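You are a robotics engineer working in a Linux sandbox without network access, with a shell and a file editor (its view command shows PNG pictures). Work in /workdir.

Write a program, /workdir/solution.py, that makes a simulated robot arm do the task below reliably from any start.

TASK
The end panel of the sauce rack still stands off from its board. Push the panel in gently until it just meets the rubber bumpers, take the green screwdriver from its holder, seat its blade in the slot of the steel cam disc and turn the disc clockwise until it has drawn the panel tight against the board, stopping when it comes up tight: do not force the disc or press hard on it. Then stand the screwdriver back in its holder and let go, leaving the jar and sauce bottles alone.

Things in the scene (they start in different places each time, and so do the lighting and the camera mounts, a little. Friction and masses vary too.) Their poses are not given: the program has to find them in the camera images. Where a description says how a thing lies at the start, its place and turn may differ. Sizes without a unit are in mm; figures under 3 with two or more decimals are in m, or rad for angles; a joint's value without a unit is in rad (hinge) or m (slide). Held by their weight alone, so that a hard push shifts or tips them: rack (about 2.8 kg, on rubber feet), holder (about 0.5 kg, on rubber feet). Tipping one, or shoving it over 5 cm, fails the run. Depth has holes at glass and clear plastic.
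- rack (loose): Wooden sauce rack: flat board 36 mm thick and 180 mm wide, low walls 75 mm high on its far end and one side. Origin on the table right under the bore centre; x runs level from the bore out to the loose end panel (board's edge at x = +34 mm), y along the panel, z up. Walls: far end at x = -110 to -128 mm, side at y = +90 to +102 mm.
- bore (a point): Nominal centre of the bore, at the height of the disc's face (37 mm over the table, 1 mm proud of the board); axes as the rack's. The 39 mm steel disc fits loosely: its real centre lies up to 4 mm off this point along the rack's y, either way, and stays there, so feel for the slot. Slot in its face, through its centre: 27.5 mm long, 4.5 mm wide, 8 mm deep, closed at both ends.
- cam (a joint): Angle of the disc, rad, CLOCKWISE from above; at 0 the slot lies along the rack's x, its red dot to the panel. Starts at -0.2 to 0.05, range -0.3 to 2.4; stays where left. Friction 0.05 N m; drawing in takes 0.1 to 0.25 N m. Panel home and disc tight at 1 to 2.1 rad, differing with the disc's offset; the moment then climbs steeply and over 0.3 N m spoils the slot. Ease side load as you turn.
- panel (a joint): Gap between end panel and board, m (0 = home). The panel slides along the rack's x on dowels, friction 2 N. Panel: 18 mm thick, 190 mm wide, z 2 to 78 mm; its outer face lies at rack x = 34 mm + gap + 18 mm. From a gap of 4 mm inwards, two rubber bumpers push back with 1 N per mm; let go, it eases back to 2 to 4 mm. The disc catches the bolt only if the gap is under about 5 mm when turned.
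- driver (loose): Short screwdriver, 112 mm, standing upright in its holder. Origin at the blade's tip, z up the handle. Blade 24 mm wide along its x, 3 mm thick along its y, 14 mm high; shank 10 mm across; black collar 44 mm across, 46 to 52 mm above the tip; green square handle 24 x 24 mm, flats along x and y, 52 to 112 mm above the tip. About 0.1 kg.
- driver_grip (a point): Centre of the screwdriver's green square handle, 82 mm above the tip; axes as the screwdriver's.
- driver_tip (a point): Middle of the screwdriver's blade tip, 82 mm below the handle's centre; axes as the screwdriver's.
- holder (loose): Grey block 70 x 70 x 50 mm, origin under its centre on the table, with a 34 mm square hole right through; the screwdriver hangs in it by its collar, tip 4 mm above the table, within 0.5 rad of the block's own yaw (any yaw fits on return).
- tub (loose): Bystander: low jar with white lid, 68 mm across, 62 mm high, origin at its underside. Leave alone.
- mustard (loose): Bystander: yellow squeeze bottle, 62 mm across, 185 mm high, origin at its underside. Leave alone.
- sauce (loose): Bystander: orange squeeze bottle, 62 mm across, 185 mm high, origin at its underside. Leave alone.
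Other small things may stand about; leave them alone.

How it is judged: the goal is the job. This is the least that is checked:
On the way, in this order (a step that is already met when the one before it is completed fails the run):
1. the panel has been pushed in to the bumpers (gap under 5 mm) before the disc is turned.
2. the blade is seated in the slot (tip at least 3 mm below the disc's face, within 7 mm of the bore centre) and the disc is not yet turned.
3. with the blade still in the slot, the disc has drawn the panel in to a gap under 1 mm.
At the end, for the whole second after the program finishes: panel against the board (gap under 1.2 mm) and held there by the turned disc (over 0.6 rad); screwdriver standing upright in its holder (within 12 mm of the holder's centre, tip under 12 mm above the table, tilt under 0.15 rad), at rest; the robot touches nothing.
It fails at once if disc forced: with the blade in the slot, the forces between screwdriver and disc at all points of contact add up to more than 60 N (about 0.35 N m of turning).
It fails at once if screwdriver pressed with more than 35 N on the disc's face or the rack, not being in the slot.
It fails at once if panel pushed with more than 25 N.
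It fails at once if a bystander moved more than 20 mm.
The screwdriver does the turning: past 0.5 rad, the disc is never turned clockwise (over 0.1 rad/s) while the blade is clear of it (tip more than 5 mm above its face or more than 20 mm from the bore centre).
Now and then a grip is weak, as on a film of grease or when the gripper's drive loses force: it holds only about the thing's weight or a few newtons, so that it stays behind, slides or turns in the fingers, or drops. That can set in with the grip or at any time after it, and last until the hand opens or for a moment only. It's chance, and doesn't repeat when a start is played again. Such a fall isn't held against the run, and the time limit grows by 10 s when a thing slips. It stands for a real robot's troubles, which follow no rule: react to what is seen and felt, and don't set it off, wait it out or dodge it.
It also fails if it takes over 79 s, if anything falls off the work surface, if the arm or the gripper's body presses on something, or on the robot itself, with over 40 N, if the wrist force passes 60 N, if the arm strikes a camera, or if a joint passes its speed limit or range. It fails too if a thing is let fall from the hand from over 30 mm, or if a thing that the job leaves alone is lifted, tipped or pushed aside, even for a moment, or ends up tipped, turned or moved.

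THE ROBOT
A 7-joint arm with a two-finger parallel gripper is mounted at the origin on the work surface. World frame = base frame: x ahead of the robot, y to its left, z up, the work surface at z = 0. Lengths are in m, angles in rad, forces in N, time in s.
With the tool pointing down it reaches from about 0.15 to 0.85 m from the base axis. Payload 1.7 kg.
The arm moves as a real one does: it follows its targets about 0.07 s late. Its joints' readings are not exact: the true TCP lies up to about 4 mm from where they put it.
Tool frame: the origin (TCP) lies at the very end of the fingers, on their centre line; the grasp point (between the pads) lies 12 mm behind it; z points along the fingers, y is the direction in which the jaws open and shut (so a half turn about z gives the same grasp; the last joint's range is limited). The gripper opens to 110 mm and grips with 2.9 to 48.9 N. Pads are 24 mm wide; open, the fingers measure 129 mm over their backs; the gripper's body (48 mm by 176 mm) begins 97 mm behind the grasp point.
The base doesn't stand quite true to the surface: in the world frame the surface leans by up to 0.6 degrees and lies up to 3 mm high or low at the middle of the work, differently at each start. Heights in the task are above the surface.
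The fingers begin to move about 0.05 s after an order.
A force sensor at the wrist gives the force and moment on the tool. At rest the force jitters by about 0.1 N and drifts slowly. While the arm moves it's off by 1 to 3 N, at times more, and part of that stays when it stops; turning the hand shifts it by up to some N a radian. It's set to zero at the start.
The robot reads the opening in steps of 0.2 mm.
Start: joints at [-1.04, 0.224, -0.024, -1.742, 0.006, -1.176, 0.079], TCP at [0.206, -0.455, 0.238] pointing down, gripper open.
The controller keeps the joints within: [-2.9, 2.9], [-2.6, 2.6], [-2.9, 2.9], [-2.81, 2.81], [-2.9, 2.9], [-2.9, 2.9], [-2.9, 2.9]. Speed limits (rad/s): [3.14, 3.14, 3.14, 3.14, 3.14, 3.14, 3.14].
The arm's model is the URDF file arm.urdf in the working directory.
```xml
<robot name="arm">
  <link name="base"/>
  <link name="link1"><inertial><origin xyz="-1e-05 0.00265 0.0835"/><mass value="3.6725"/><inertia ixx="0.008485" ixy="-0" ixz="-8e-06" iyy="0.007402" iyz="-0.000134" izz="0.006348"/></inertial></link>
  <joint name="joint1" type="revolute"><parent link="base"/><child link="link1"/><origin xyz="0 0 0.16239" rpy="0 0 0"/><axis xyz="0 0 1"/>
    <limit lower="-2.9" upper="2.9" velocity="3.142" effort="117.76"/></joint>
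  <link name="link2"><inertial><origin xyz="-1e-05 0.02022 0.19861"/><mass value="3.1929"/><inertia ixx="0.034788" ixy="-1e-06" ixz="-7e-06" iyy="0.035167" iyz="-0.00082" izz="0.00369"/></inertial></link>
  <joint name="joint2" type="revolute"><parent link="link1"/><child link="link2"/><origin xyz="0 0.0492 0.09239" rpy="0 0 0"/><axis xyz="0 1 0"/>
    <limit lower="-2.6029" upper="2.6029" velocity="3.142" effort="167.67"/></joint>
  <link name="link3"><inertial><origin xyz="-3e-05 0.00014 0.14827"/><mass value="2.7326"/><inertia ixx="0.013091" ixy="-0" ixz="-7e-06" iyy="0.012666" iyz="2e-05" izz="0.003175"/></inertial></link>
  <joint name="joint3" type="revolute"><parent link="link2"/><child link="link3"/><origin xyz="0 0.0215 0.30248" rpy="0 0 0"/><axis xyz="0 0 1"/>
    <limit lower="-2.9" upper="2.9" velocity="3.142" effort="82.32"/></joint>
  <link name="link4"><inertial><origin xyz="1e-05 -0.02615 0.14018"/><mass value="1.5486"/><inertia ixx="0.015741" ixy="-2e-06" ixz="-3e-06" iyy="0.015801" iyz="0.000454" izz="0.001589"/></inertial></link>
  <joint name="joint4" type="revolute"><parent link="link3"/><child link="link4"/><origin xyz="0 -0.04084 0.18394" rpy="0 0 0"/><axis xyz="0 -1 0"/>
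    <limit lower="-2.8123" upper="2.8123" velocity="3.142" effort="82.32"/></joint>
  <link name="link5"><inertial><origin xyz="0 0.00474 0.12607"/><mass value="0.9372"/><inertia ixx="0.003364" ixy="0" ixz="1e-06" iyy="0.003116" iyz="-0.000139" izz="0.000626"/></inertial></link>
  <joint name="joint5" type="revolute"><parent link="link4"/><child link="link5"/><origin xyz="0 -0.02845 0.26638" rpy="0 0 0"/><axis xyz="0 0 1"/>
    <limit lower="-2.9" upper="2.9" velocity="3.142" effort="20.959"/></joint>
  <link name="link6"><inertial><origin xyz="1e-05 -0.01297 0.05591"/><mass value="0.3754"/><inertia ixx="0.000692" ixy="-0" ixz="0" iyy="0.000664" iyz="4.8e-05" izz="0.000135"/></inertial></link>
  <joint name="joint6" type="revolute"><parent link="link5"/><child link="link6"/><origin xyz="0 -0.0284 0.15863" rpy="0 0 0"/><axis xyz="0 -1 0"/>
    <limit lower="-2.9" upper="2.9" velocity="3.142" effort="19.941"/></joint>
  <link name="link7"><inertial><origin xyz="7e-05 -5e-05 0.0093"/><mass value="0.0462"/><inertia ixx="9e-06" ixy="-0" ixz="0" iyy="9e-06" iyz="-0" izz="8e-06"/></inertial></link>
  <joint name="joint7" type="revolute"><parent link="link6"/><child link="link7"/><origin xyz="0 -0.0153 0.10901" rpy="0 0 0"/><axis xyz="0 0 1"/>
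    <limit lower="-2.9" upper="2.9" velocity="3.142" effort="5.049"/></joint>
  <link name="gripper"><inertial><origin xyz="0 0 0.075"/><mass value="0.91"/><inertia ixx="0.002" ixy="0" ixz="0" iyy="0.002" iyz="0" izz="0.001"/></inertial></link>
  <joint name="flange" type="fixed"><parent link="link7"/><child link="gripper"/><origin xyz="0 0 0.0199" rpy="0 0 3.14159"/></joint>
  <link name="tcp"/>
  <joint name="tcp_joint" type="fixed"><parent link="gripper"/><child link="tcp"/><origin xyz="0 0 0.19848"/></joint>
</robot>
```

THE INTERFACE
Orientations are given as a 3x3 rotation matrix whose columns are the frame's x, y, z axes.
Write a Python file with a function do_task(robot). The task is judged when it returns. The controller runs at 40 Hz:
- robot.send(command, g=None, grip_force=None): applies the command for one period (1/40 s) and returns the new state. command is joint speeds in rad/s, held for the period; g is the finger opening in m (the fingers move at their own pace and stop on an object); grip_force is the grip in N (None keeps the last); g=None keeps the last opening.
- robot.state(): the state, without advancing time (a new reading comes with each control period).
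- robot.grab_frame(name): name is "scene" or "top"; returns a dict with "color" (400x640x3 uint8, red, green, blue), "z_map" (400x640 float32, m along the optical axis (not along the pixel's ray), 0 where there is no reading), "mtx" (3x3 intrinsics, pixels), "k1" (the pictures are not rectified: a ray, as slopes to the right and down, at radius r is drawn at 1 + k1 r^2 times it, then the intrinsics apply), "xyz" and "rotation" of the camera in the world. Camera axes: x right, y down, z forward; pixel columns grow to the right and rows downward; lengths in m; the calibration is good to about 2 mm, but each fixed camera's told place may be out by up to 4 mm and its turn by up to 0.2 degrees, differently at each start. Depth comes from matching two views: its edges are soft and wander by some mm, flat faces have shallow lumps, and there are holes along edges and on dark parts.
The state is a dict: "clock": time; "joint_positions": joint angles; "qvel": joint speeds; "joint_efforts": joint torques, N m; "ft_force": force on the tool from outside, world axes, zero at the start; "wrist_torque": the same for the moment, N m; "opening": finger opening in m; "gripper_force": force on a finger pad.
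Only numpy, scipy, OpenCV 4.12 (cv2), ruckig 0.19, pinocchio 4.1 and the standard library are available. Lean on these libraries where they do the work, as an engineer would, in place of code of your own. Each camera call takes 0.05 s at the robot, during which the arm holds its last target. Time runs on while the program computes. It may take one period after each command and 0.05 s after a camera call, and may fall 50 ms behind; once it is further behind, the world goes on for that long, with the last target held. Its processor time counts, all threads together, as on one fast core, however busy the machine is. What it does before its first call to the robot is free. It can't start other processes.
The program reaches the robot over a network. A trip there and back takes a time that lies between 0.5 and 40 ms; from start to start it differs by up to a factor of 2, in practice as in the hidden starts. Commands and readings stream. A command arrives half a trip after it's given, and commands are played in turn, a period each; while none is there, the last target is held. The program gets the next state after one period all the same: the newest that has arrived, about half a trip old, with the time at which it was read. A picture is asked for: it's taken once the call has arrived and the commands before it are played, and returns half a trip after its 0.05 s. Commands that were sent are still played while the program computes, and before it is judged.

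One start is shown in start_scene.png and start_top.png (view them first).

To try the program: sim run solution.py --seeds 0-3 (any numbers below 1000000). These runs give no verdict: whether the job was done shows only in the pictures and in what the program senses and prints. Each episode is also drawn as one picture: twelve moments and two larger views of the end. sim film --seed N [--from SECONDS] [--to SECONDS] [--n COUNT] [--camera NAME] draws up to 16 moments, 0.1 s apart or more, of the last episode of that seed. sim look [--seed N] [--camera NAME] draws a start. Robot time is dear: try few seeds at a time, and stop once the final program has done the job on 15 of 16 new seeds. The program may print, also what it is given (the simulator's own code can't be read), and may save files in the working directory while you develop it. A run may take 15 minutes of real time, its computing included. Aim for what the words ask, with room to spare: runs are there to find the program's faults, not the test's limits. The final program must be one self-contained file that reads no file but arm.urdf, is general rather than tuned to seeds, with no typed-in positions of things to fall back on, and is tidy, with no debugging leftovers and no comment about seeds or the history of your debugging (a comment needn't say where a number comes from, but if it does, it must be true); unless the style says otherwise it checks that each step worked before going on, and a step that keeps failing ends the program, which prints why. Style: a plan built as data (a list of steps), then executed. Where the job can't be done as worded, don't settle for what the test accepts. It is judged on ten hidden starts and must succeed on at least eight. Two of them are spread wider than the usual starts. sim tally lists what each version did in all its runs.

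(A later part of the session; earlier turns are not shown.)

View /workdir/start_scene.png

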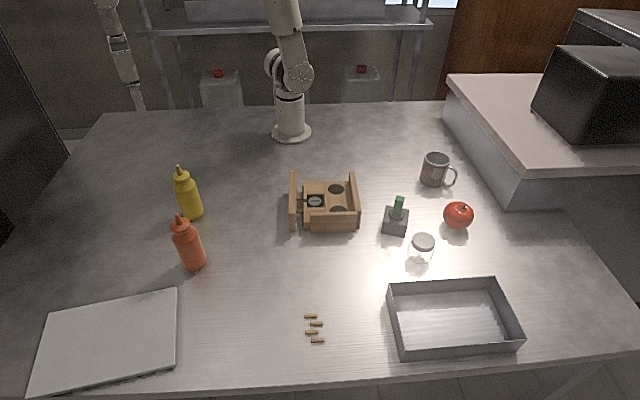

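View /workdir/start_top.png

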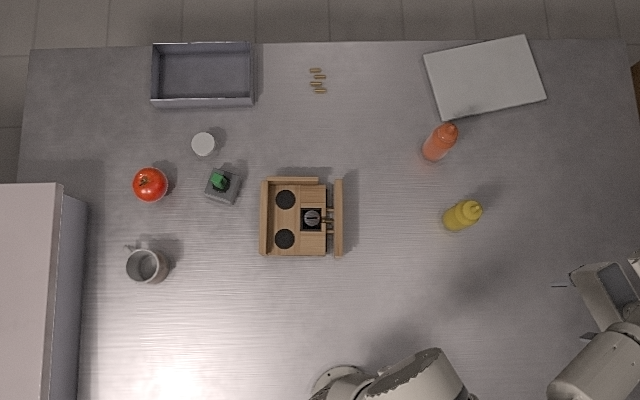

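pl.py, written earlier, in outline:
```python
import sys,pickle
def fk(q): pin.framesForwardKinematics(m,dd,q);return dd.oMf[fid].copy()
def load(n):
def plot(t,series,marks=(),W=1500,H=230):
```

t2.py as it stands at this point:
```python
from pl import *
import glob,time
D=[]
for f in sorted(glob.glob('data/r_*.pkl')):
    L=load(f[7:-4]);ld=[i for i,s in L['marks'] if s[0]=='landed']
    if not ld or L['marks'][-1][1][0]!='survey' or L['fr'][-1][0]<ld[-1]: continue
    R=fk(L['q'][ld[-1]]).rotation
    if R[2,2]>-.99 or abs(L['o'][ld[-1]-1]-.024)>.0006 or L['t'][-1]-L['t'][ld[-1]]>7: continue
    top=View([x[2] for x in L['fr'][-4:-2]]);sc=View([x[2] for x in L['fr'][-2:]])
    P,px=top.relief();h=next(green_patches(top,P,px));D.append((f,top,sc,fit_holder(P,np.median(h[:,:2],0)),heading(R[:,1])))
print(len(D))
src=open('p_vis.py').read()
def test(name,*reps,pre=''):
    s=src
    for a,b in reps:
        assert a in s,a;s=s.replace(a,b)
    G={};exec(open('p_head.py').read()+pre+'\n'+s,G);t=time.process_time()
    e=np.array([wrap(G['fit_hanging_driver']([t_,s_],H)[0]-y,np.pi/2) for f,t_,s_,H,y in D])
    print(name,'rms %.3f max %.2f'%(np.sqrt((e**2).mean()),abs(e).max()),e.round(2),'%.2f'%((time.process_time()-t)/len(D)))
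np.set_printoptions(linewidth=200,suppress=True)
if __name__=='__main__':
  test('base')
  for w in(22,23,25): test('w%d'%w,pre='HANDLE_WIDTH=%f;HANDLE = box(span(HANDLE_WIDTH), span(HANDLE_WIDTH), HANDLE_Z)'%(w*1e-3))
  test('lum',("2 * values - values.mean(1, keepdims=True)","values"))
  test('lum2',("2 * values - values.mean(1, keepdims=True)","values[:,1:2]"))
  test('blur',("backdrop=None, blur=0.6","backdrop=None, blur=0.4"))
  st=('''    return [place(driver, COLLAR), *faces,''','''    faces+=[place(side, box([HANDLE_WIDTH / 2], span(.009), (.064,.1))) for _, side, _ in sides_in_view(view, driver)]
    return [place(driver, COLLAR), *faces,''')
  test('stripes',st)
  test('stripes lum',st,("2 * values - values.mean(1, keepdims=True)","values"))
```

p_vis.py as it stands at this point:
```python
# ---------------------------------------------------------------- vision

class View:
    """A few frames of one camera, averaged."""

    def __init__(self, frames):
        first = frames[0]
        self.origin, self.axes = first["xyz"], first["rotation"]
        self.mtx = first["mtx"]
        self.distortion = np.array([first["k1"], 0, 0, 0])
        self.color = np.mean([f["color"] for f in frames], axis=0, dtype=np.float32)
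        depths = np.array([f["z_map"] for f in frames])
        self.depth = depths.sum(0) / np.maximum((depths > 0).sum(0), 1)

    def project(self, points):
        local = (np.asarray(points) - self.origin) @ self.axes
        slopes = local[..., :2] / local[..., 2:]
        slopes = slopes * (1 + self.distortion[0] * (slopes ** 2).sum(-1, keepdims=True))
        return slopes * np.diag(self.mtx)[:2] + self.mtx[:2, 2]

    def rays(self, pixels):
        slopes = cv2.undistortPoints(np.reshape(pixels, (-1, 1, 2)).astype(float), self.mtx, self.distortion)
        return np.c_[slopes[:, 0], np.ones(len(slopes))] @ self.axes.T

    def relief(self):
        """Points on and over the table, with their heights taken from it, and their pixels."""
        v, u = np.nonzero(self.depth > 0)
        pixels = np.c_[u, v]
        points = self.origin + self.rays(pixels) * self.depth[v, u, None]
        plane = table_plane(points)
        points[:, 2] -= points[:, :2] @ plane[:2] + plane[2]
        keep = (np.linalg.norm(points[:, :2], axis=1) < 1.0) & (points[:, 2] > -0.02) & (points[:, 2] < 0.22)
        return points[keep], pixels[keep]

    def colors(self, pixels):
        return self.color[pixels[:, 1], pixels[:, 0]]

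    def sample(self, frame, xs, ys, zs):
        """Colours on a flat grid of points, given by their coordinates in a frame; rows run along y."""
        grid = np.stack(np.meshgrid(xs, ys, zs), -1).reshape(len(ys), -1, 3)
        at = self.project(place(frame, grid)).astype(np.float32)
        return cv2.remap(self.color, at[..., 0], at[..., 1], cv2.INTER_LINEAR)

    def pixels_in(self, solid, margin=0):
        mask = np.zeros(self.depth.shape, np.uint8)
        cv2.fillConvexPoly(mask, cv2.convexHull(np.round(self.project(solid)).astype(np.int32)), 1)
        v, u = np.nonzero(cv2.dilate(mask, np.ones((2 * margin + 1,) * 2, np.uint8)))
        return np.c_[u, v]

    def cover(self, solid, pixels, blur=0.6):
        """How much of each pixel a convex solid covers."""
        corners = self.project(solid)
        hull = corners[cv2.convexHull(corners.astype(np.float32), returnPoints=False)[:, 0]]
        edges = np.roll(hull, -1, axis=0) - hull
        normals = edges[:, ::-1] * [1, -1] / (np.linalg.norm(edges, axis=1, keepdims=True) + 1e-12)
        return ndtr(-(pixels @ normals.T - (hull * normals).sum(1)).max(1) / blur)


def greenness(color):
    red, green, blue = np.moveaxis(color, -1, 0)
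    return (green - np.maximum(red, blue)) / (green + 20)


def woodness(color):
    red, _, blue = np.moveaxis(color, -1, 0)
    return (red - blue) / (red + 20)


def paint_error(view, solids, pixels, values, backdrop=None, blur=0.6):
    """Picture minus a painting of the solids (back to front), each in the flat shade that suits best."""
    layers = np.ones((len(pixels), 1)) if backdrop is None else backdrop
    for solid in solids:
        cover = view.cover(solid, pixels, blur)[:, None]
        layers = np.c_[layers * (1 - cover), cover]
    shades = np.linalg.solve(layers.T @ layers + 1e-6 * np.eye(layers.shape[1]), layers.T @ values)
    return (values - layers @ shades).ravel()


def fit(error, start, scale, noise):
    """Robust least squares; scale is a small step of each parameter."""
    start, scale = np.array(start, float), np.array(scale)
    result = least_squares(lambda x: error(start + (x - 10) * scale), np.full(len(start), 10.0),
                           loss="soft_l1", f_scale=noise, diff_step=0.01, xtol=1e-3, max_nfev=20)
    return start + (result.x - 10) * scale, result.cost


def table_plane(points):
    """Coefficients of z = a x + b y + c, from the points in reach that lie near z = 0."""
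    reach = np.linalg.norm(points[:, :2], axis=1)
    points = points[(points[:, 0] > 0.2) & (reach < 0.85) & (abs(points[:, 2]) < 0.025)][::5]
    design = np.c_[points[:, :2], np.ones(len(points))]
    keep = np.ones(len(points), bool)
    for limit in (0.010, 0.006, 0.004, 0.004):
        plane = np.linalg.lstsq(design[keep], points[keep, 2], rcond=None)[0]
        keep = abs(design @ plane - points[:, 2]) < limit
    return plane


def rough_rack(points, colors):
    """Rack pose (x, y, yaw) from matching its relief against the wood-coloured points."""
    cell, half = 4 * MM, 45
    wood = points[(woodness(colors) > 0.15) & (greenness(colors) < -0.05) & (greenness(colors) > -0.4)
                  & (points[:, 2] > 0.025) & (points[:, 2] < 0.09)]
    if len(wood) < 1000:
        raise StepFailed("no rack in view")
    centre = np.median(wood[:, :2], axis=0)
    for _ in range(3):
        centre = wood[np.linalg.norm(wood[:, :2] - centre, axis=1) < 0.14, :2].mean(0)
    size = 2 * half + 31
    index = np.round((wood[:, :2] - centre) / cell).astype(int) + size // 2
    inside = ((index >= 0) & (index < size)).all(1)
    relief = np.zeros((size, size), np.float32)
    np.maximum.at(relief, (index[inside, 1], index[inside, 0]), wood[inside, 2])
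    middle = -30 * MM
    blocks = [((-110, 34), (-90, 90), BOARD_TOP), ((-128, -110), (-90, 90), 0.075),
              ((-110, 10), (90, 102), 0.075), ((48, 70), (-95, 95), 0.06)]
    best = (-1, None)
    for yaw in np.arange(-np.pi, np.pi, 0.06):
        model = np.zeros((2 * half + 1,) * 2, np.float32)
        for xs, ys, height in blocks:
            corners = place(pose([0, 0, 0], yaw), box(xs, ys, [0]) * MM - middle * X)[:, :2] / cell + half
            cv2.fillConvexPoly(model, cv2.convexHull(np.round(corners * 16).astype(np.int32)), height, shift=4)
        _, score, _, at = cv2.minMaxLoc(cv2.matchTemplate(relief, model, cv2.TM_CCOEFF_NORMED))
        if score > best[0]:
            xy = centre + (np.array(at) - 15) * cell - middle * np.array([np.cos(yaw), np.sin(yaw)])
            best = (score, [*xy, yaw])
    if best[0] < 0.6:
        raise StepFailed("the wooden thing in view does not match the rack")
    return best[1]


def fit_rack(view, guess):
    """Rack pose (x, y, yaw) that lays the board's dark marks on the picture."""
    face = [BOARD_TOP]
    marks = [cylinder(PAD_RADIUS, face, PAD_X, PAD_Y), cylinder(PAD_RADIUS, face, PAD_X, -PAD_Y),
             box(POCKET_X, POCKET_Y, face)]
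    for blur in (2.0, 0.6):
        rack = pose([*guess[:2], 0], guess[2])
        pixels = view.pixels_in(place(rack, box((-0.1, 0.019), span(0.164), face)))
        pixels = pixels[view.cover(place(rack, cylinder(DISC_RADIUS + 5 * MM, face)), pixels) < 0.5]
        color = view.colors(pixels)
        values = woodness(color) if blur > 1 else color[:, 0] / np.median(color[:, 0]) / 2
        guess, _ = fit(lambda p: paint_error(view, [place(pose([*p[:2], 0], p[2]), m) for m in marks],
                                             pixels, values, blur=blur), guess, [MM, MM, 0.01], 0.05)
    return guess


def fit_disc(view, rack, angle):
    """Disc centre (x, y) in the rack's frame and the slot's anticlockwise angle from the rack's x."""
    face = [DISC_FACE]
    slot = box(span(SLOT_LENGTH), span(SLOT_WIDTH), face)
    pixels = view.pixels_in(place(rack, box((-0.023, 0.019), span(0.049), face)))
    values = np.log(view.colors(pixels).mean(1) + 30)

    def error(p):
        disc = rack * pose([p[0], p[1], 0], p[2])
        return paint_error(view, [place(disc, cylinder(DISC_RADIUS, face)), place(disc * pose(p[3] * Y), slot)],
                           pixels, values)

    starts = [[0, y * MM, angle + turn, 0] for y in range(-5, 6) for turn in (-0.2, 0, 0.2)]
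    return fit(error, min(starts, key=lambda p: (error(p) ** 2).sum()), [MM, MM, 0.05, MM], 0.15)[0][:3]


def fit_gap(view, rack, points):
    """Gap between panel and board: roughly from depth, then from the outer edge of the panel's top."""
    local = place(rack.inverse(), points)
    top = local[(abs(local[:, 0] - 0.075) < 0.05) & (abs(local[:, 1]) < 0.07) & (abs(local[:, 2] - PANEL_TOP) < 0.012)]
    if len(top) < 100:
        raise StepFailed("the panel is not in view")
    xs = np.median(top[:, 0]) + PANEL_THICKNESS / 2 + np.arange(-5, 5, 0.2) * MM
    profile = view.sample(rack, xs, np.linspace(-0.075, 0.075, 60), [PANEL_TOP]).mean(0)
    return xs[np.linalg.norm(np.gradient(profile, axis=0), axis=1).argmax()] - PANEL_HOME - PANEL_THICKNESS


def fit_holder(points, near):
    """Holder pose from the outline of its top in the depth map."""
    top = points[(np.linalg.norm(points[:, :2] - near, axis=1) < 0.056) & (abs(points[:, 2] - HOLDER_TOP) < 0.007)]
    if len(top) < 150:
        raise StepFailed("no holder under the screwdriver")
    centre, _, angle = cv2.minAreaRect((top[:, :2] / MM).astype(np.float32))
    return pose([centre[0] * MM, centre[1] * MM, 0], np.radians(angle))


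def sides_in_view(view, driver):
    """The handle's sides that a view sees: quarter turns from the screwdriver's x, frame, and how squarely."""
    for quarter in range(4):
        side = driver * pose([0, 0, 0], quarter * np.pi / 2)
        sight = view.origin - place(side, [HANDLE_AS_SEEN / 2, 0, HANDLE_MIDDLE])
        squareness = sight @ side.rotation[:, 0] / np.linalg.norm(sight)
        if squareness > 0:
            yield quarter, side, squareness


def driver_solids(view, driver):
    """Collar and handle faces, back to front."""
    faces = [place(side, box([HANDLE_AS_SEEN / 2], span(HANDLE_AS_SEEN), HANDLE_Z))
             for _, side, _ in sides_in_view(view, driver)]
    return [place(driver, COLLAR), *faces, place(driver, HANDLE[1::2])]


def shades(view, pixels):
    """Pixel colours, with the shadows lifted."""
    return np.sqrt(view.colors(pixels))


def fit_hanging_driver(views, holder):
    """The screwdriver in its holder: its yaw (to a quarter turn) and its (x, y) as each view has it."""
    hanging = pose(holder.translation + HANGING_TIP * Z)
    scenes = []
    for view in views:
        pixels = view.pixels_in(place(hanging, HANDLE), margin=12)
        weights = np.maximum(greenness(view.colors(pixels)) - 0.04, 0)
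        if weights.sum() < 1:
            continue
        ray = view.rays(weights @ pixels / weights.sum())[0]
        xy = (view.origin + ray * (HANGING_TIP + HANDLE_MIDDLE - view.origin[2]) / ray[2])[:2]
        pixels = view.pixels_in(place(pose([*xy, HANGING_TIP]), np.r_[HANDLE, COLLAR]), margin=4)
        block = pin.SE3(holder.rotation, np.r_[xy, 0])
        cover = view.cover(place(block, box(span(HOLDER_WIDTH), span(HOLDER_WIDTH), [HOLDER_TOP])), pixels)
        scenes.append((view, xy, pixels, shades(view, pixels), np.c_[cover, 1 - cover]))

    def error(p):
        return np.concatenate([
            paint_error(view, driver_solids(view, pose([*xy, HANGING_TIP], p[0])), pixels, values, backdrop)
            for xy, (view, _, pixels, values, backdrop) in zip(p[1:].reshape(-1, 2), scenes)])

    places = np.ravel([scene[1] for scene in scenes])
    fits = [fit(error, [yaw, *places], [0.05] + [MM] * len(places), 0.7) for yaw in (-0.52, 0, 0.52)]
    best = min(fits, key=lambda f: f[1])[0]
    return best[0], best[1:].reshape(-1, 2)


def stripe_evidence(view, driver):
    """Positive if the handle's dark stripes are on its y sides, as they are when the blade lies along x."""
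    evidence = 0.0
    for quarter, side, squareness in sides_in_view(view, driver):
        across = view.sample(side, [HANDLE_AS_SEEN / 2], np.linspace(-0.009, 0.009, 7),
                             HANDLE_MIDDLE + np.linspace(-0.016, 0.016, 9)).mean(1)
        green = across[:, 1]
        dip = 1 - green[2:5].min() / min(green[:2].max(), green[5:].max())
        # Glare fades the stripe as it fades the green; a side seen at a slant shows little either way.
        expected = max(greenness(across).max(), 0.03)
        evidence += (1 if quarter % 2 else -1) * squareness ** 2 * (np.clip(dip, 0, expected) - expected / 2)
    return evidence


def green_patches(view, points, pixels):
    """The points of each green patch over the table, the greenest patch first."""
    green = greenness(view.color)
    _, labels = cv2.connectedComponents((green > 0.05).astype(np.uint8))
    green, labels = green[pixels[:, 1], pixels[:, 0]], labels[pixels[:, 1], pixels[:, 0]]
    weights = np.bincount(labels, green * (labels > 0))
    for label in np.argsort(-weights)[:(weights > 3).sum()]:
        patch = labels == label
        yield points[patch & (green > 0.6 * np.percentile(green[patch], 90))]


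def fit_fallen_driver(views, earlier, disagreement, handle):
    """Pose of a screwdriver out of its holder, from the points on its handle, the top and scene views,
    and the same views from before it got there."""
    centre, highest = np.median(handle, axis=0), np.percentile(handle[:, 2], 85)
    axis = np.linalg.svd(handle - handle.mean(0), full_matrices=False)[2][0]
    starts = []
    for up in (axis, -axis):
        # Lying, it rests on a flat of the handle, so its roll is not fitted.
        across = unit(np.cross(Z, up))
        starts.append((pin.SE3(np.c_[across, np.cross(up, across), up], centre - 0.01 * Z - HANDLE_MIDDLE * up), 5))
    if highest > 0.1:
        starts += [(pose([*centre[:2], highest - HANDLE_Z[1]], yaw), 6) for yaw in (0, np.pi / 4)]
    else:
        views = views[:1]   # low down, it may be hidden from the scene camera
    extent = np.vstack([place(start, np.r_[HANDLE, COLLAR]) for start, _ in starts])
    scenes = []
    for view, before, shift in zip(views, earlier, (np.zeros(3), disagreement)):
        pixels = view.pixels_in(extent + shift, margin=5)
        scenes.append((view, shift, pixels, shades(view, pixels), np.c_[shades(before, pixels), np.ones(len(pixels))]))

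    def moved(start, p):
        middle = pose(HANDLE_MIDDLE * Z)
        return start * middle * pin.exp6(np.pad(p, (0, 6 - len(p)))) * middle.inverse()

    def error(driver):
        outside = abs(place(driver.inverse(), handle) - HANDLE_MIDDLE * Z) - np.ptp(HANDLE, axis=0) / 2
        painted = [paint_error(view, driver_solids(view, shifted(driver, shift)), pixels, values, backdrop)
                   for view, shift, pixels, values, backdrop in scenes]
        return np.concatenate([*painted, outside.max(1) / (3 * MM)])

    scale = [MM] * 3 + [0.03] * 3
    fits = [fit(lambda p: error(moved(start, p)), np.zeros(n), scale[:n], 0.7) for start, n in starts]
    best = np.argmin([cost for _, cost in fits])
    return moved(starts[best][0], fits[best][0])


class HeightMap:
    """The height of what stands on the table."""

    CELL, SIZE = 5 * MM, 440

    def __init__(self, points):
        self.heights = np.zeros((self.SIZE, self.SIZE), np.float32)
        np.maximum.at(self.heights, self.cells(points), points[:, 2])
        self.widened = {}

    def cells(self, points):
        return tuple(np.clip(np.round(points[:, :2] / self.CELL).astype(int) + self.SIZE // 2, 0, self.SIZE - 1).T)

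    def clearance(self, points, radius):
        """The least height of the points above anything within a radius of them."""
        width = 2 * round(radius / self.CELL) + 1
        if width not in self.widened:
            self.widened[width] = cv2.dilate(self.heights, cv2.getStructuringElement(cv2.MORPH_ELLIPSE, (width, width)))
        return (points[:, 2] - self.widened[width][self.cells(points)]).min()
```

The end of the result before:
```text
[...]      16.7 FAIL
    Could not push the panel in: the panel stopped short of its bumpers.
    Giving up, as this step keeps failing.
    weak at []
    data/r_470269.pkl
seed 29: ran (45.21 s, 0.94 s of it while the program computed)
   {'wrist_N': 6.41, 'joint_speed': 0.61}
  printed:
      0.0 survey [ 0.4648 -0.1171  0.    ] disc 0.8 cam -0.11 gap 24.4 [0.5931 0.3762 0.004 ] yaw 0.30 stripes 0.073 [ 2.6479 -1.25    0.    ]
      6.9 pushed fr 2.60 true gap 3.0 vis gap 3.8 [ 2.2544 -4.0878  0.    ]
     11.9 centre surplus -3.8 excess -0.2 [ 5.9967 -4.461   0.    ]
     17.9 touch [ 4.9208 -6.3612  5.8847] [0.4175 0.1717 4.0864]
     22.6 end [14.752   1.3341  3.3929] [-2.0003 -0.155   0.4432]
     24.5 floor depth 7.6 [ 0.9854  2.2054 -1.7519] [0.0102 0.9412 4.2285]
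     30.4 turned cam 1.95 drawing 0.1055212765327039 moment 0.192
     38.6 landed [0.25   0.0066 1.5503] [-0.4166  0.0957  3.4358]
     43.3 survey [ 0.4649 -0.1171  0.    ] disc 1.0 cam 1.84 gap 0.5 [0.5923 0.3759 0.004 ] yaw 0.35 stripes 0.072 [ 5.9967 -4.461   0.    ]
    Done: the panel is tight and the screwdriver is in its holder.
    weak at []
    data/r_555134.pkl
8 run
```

```bash
cd /workdir; python3 pl.py 470269 3 18
```

View /workdir/pics/a.png

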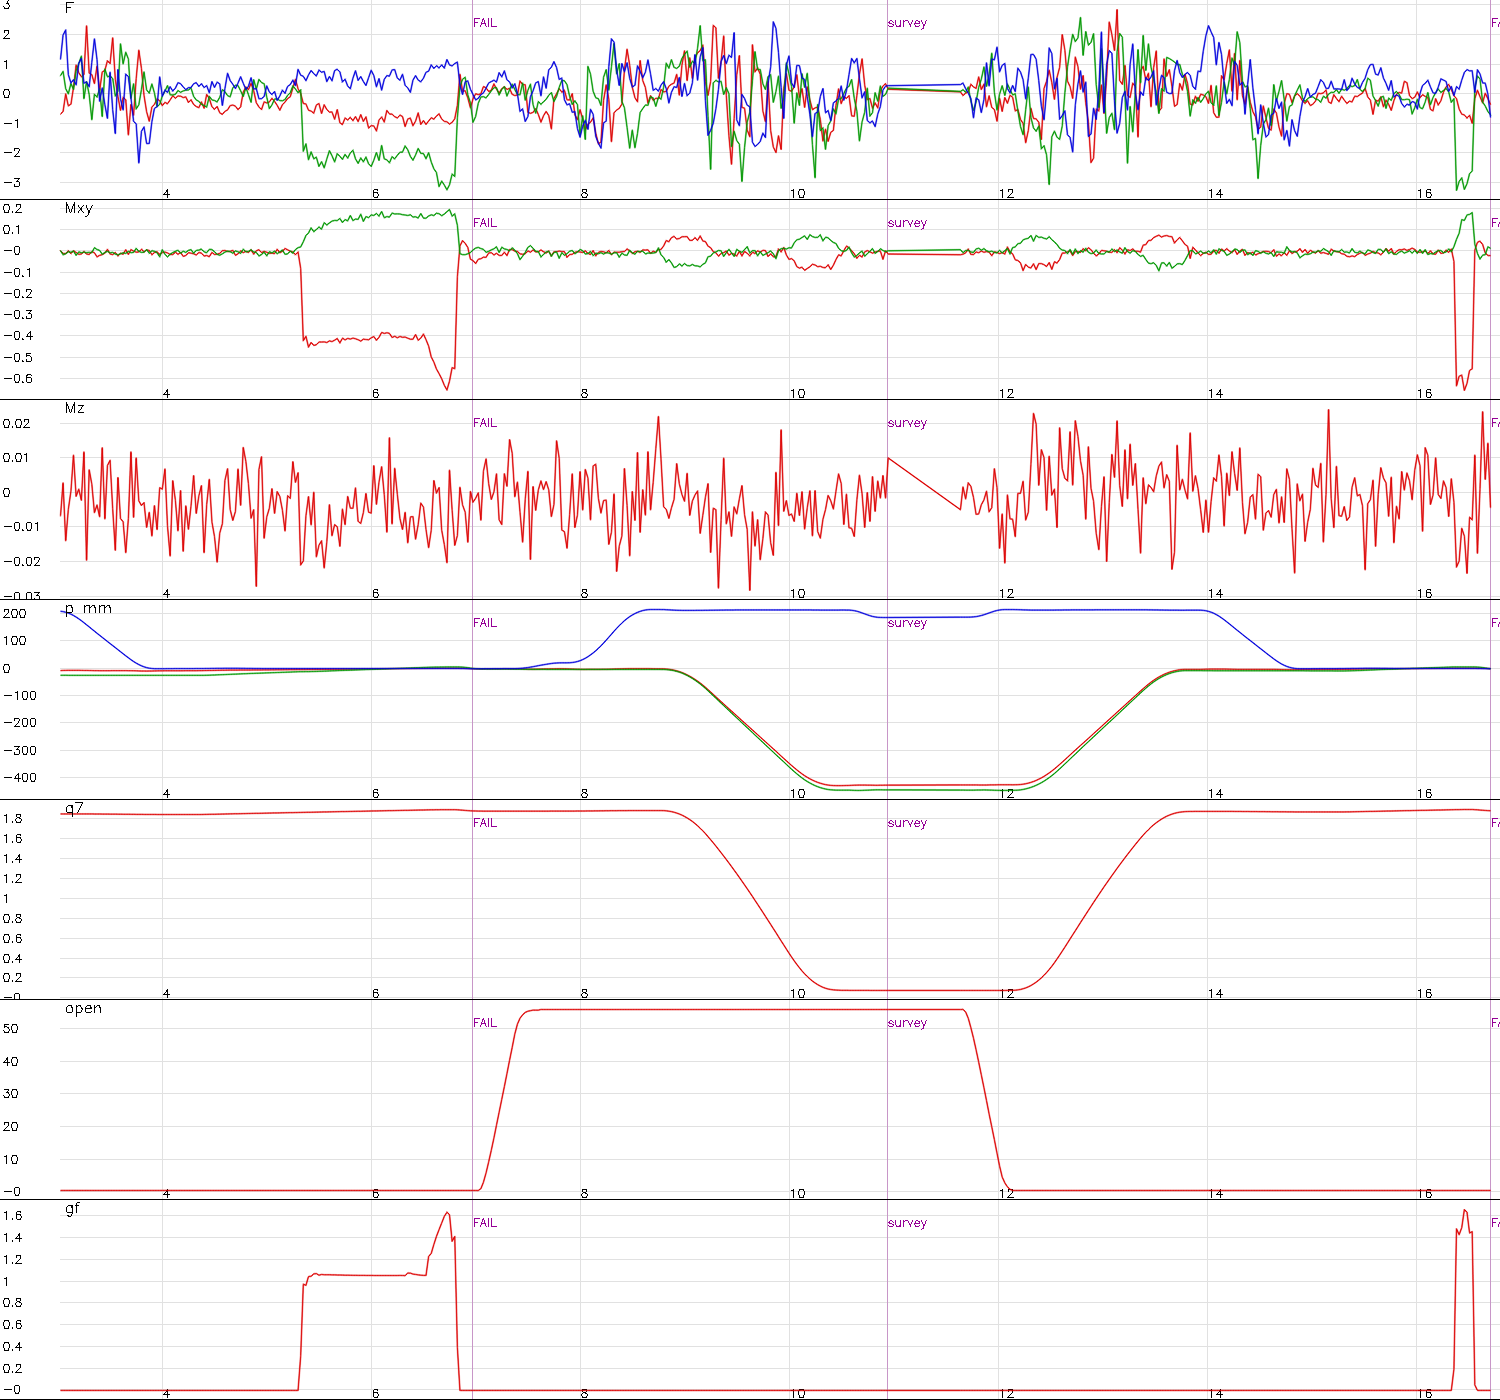

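```bash
cd /workdir; cat > t4.py <<'E'
from pl import *
import glob,re
D=[]
for f in sorted(glob.glob('data/r_*.pkl')):
    L=load(f[7:-4]);tight=any(s[0].startswith('turned') for i,s in L['marks'])
    if L['marks'][-1][1][0]=='survey' and tight: true=0
    elif '470269' in f: true=3
    else: continue
    top=View([x[2] for x in L['fr'][-4:-2]]);P,px=top.relief();r=fit_rack(top,rough_rack(P,top.colors(px)));D.append((f[7:13],top,pose([*r[:2],0],r[2]),P,true))
if __name__=='__main__':
  I=[]
  for n,top,rack,P,true in D:
    xs=np.arange(.02,.08,.0002);im=top.sample(rack,xs,np.linspace(-.075,.075,100),[PANEL_TOP]);pr=im.mean(0);g=fit_gap(top,rack,P)
    im=np.vstack([im[...,::-1].clip(0,255).astype(np.uint8),np.full((150,len(xs),3),255,np.uint8)])
    for y,c in((pr[:,1]/255,(0,150,0)),(woodness(pr)*2,(0,0,255))): cv2.polylines(im,[np.c_[np.arange(len(xs)),249-y*150].astype(np.int32)],False,c)
    for x,c in((.052+true*MM,(255,0,0)),(.034+true*MM,(255,0,0)),(.052+g,(0,0,0))): cv2.line(im,(int((x-.02)/.0002),100),(int((x-.02)/.0002),250),c)
    cv2.putText(im,n,(0,245),0,.5,(0,0,0));I.append(im)
  while len(I)%6:I.append(I[0]*0)
  cv2.imwrite('pics/a.png',np.vstack([np.hstack(I[i:i+6]) for i in range(0,len(I),6)]))
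E
python3 t4.py
```

View /workdir/pics/a.png

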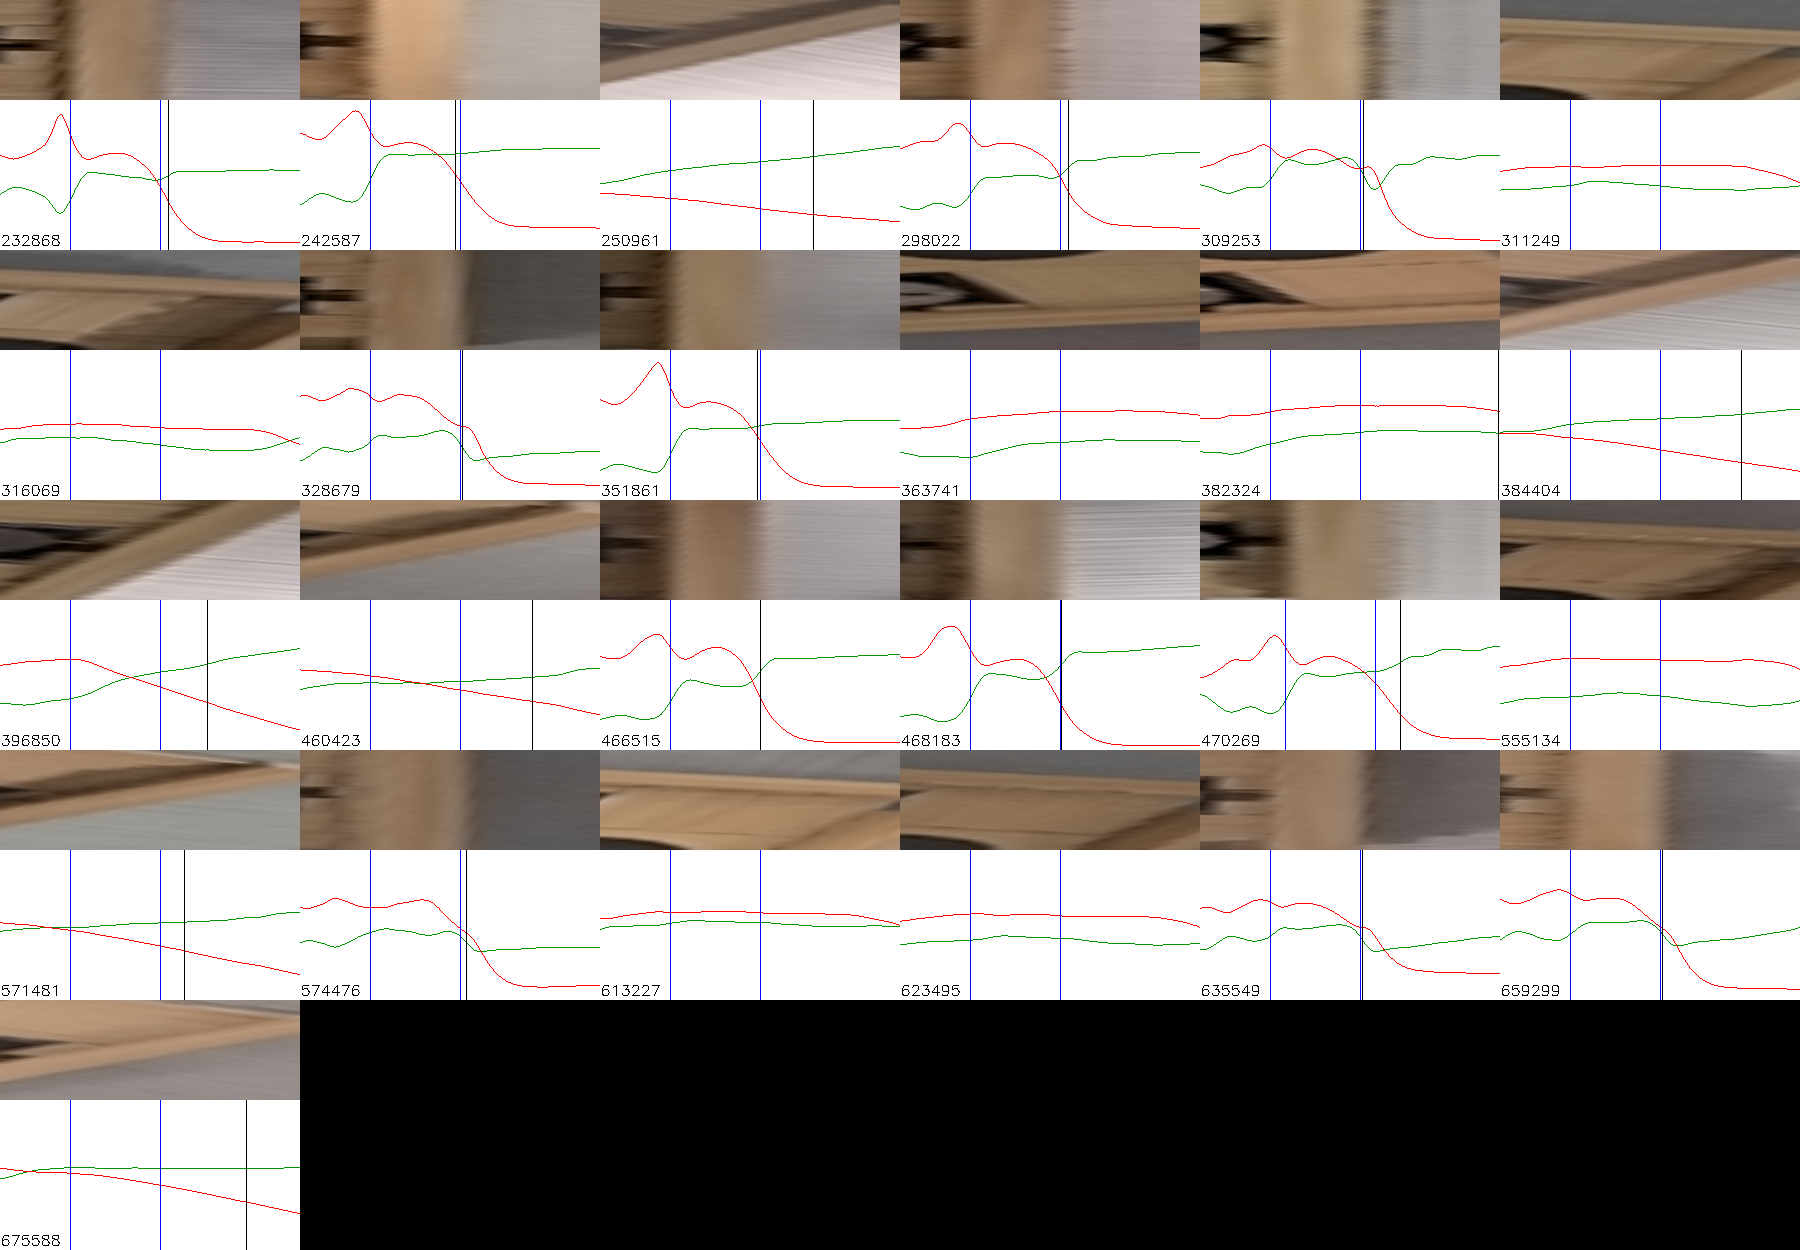

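```bash
cd /workdir; python3 - <<'E'
def rep(a,b):
    global s
    assert a in s,a
    s=s.replace(a,b)
s=open('p_vis.py').read()
rep('''    blocks = [((-110, 34), (-90, 90), BOARD_TOP), ((-128, -110), (-90, 90), 0.075),
              ((-110, 10), (90, 102), 0.075), ((48, 70), (-95, 95), 0.06)]
    best = (-1, None)
    for yaw in np.arange(-np.pi, np.pi, 0.06):
''','''    fixed = [((-110, 34), (-90, 90), BOARD_TOP), ((-128, -110), (-90, 90), 0.075), ((-110, 10), (90, 102), 0.075)]
    best = (-1, None)
    for yaw, gap in product(np.arange(-np.pi, np.pi, 0.06), (4, 14, 24, 34)):
''')
rep("in blocks:","in [*fixed, ((34 + gap, 52 + gap), (-95, 95), PANEL_TOP)]:")
open('p_vis.py','w').write(s)
E
cat > t5.py <<'E'
from t4 import *
import time
res=[]
for n,top,rack,P,true in D:
    local=place(rack.inverse(),P);tp=local[(abs(local[:,0]-.075)<.05)&(abs(local[:,1])<.07)&(abs(local[:,2]-PANEL_TOP)<.012)];c=np.median(tp[:,0])
    xs=c+np.arange(-20,25,.2)*MM;pr=top.sample(rack,xs,np.linspace(-.075,.075,60),[PANEL_TOP]).mean(0)
    w=pr[:,0]-pr[:,2];mid=(w[100]+w[-1])/2;e=xs[100+np.argmax(w[100:]<mid)]
    cam=place(rack.inverse(),top.origin);face=max(0,(cam[0]-c)/cam[2]*.076)
    g=np.gradient(pr[:,1]);inner=xs[30+g[30:80].argmax()]
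    res.append(np.array([fit_gap(top,rack,P),c-.043,e-.052,inner-.034,face+true*MM])*1e3-true);print(n,res[-1].round(1))
print(np.mean(res,0),np.std(res,0))
t=time.process_time();P,px=top.relief();rough_rack(P,top.colors(px));print(time.process_time()-t)
E
OMP_NUM_THREADS=1 python3 t5.py
```

```text
232868 [ 1.8 -1.   0.8  0.4  0. ]
242587 [-0.8  0.2  0.2  0.2  0. ]
250961 [ 0.1  0.1 -0.1  0.5  0. ]
298022 [1.6 1.4 0.8 0.6 1.1]
309253 [0.8 1.6 3.2 1.2 5.1]
311249 [ 1.1  1.5  1.1 -2.3  0. ]
316069 [ 0.2 -1.2  0.8  0.6  0. ]
328679 [ 0.5 -0.1  0.9 -0.1  0. ]
351861 [-0.6 -0.   0.6  0.2  0. ]
363741 [ 0.8 -1.2  1.  -4.2  0. ]
382324 [ 0.7 -0.1  1.1 -4.3  0. ]
384404 [0.6 1.4 0.2 0.4 0. ]
396850 [1.1 1.1 0.3 0.9 0. ]
460423 [ 1.5 -0.3  0.9  0.5  0. ]
466515 [0.1 0.7 0.1 0.1 0. ]
468183 [ 0.2 -0.6  0.2  0.6  0. ]
470269 [5.2 2.6 2.6 0.8 4.7]
555134 [ 0.5 -0.3  0.7 -4.7  0. ]
571481 [ 0.7 -0.3  0.5  0.7  0. ]
574476 [ 1.2  0.2  1.4 -3.   0. ]
613227 [-0.3 -0.5  0.3  0.5  0. ]
623495 [ 1.3  0.5  1.5 -0.3  0. ]
635549 [ 0.4 -0.6  0.6  0.6  0. ]
659299 [0.8 0.4 1.  1.4 0. ]
675588 [0.8 1.4 1.4 1.4 0. ]
[ 0.80565144  0.26965144  0.87765144 -0.29834856  0.43606783] [1.0882223  0.94918343 0.72182376 1.79212414 1.33342652]
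0.3417110800000014
```

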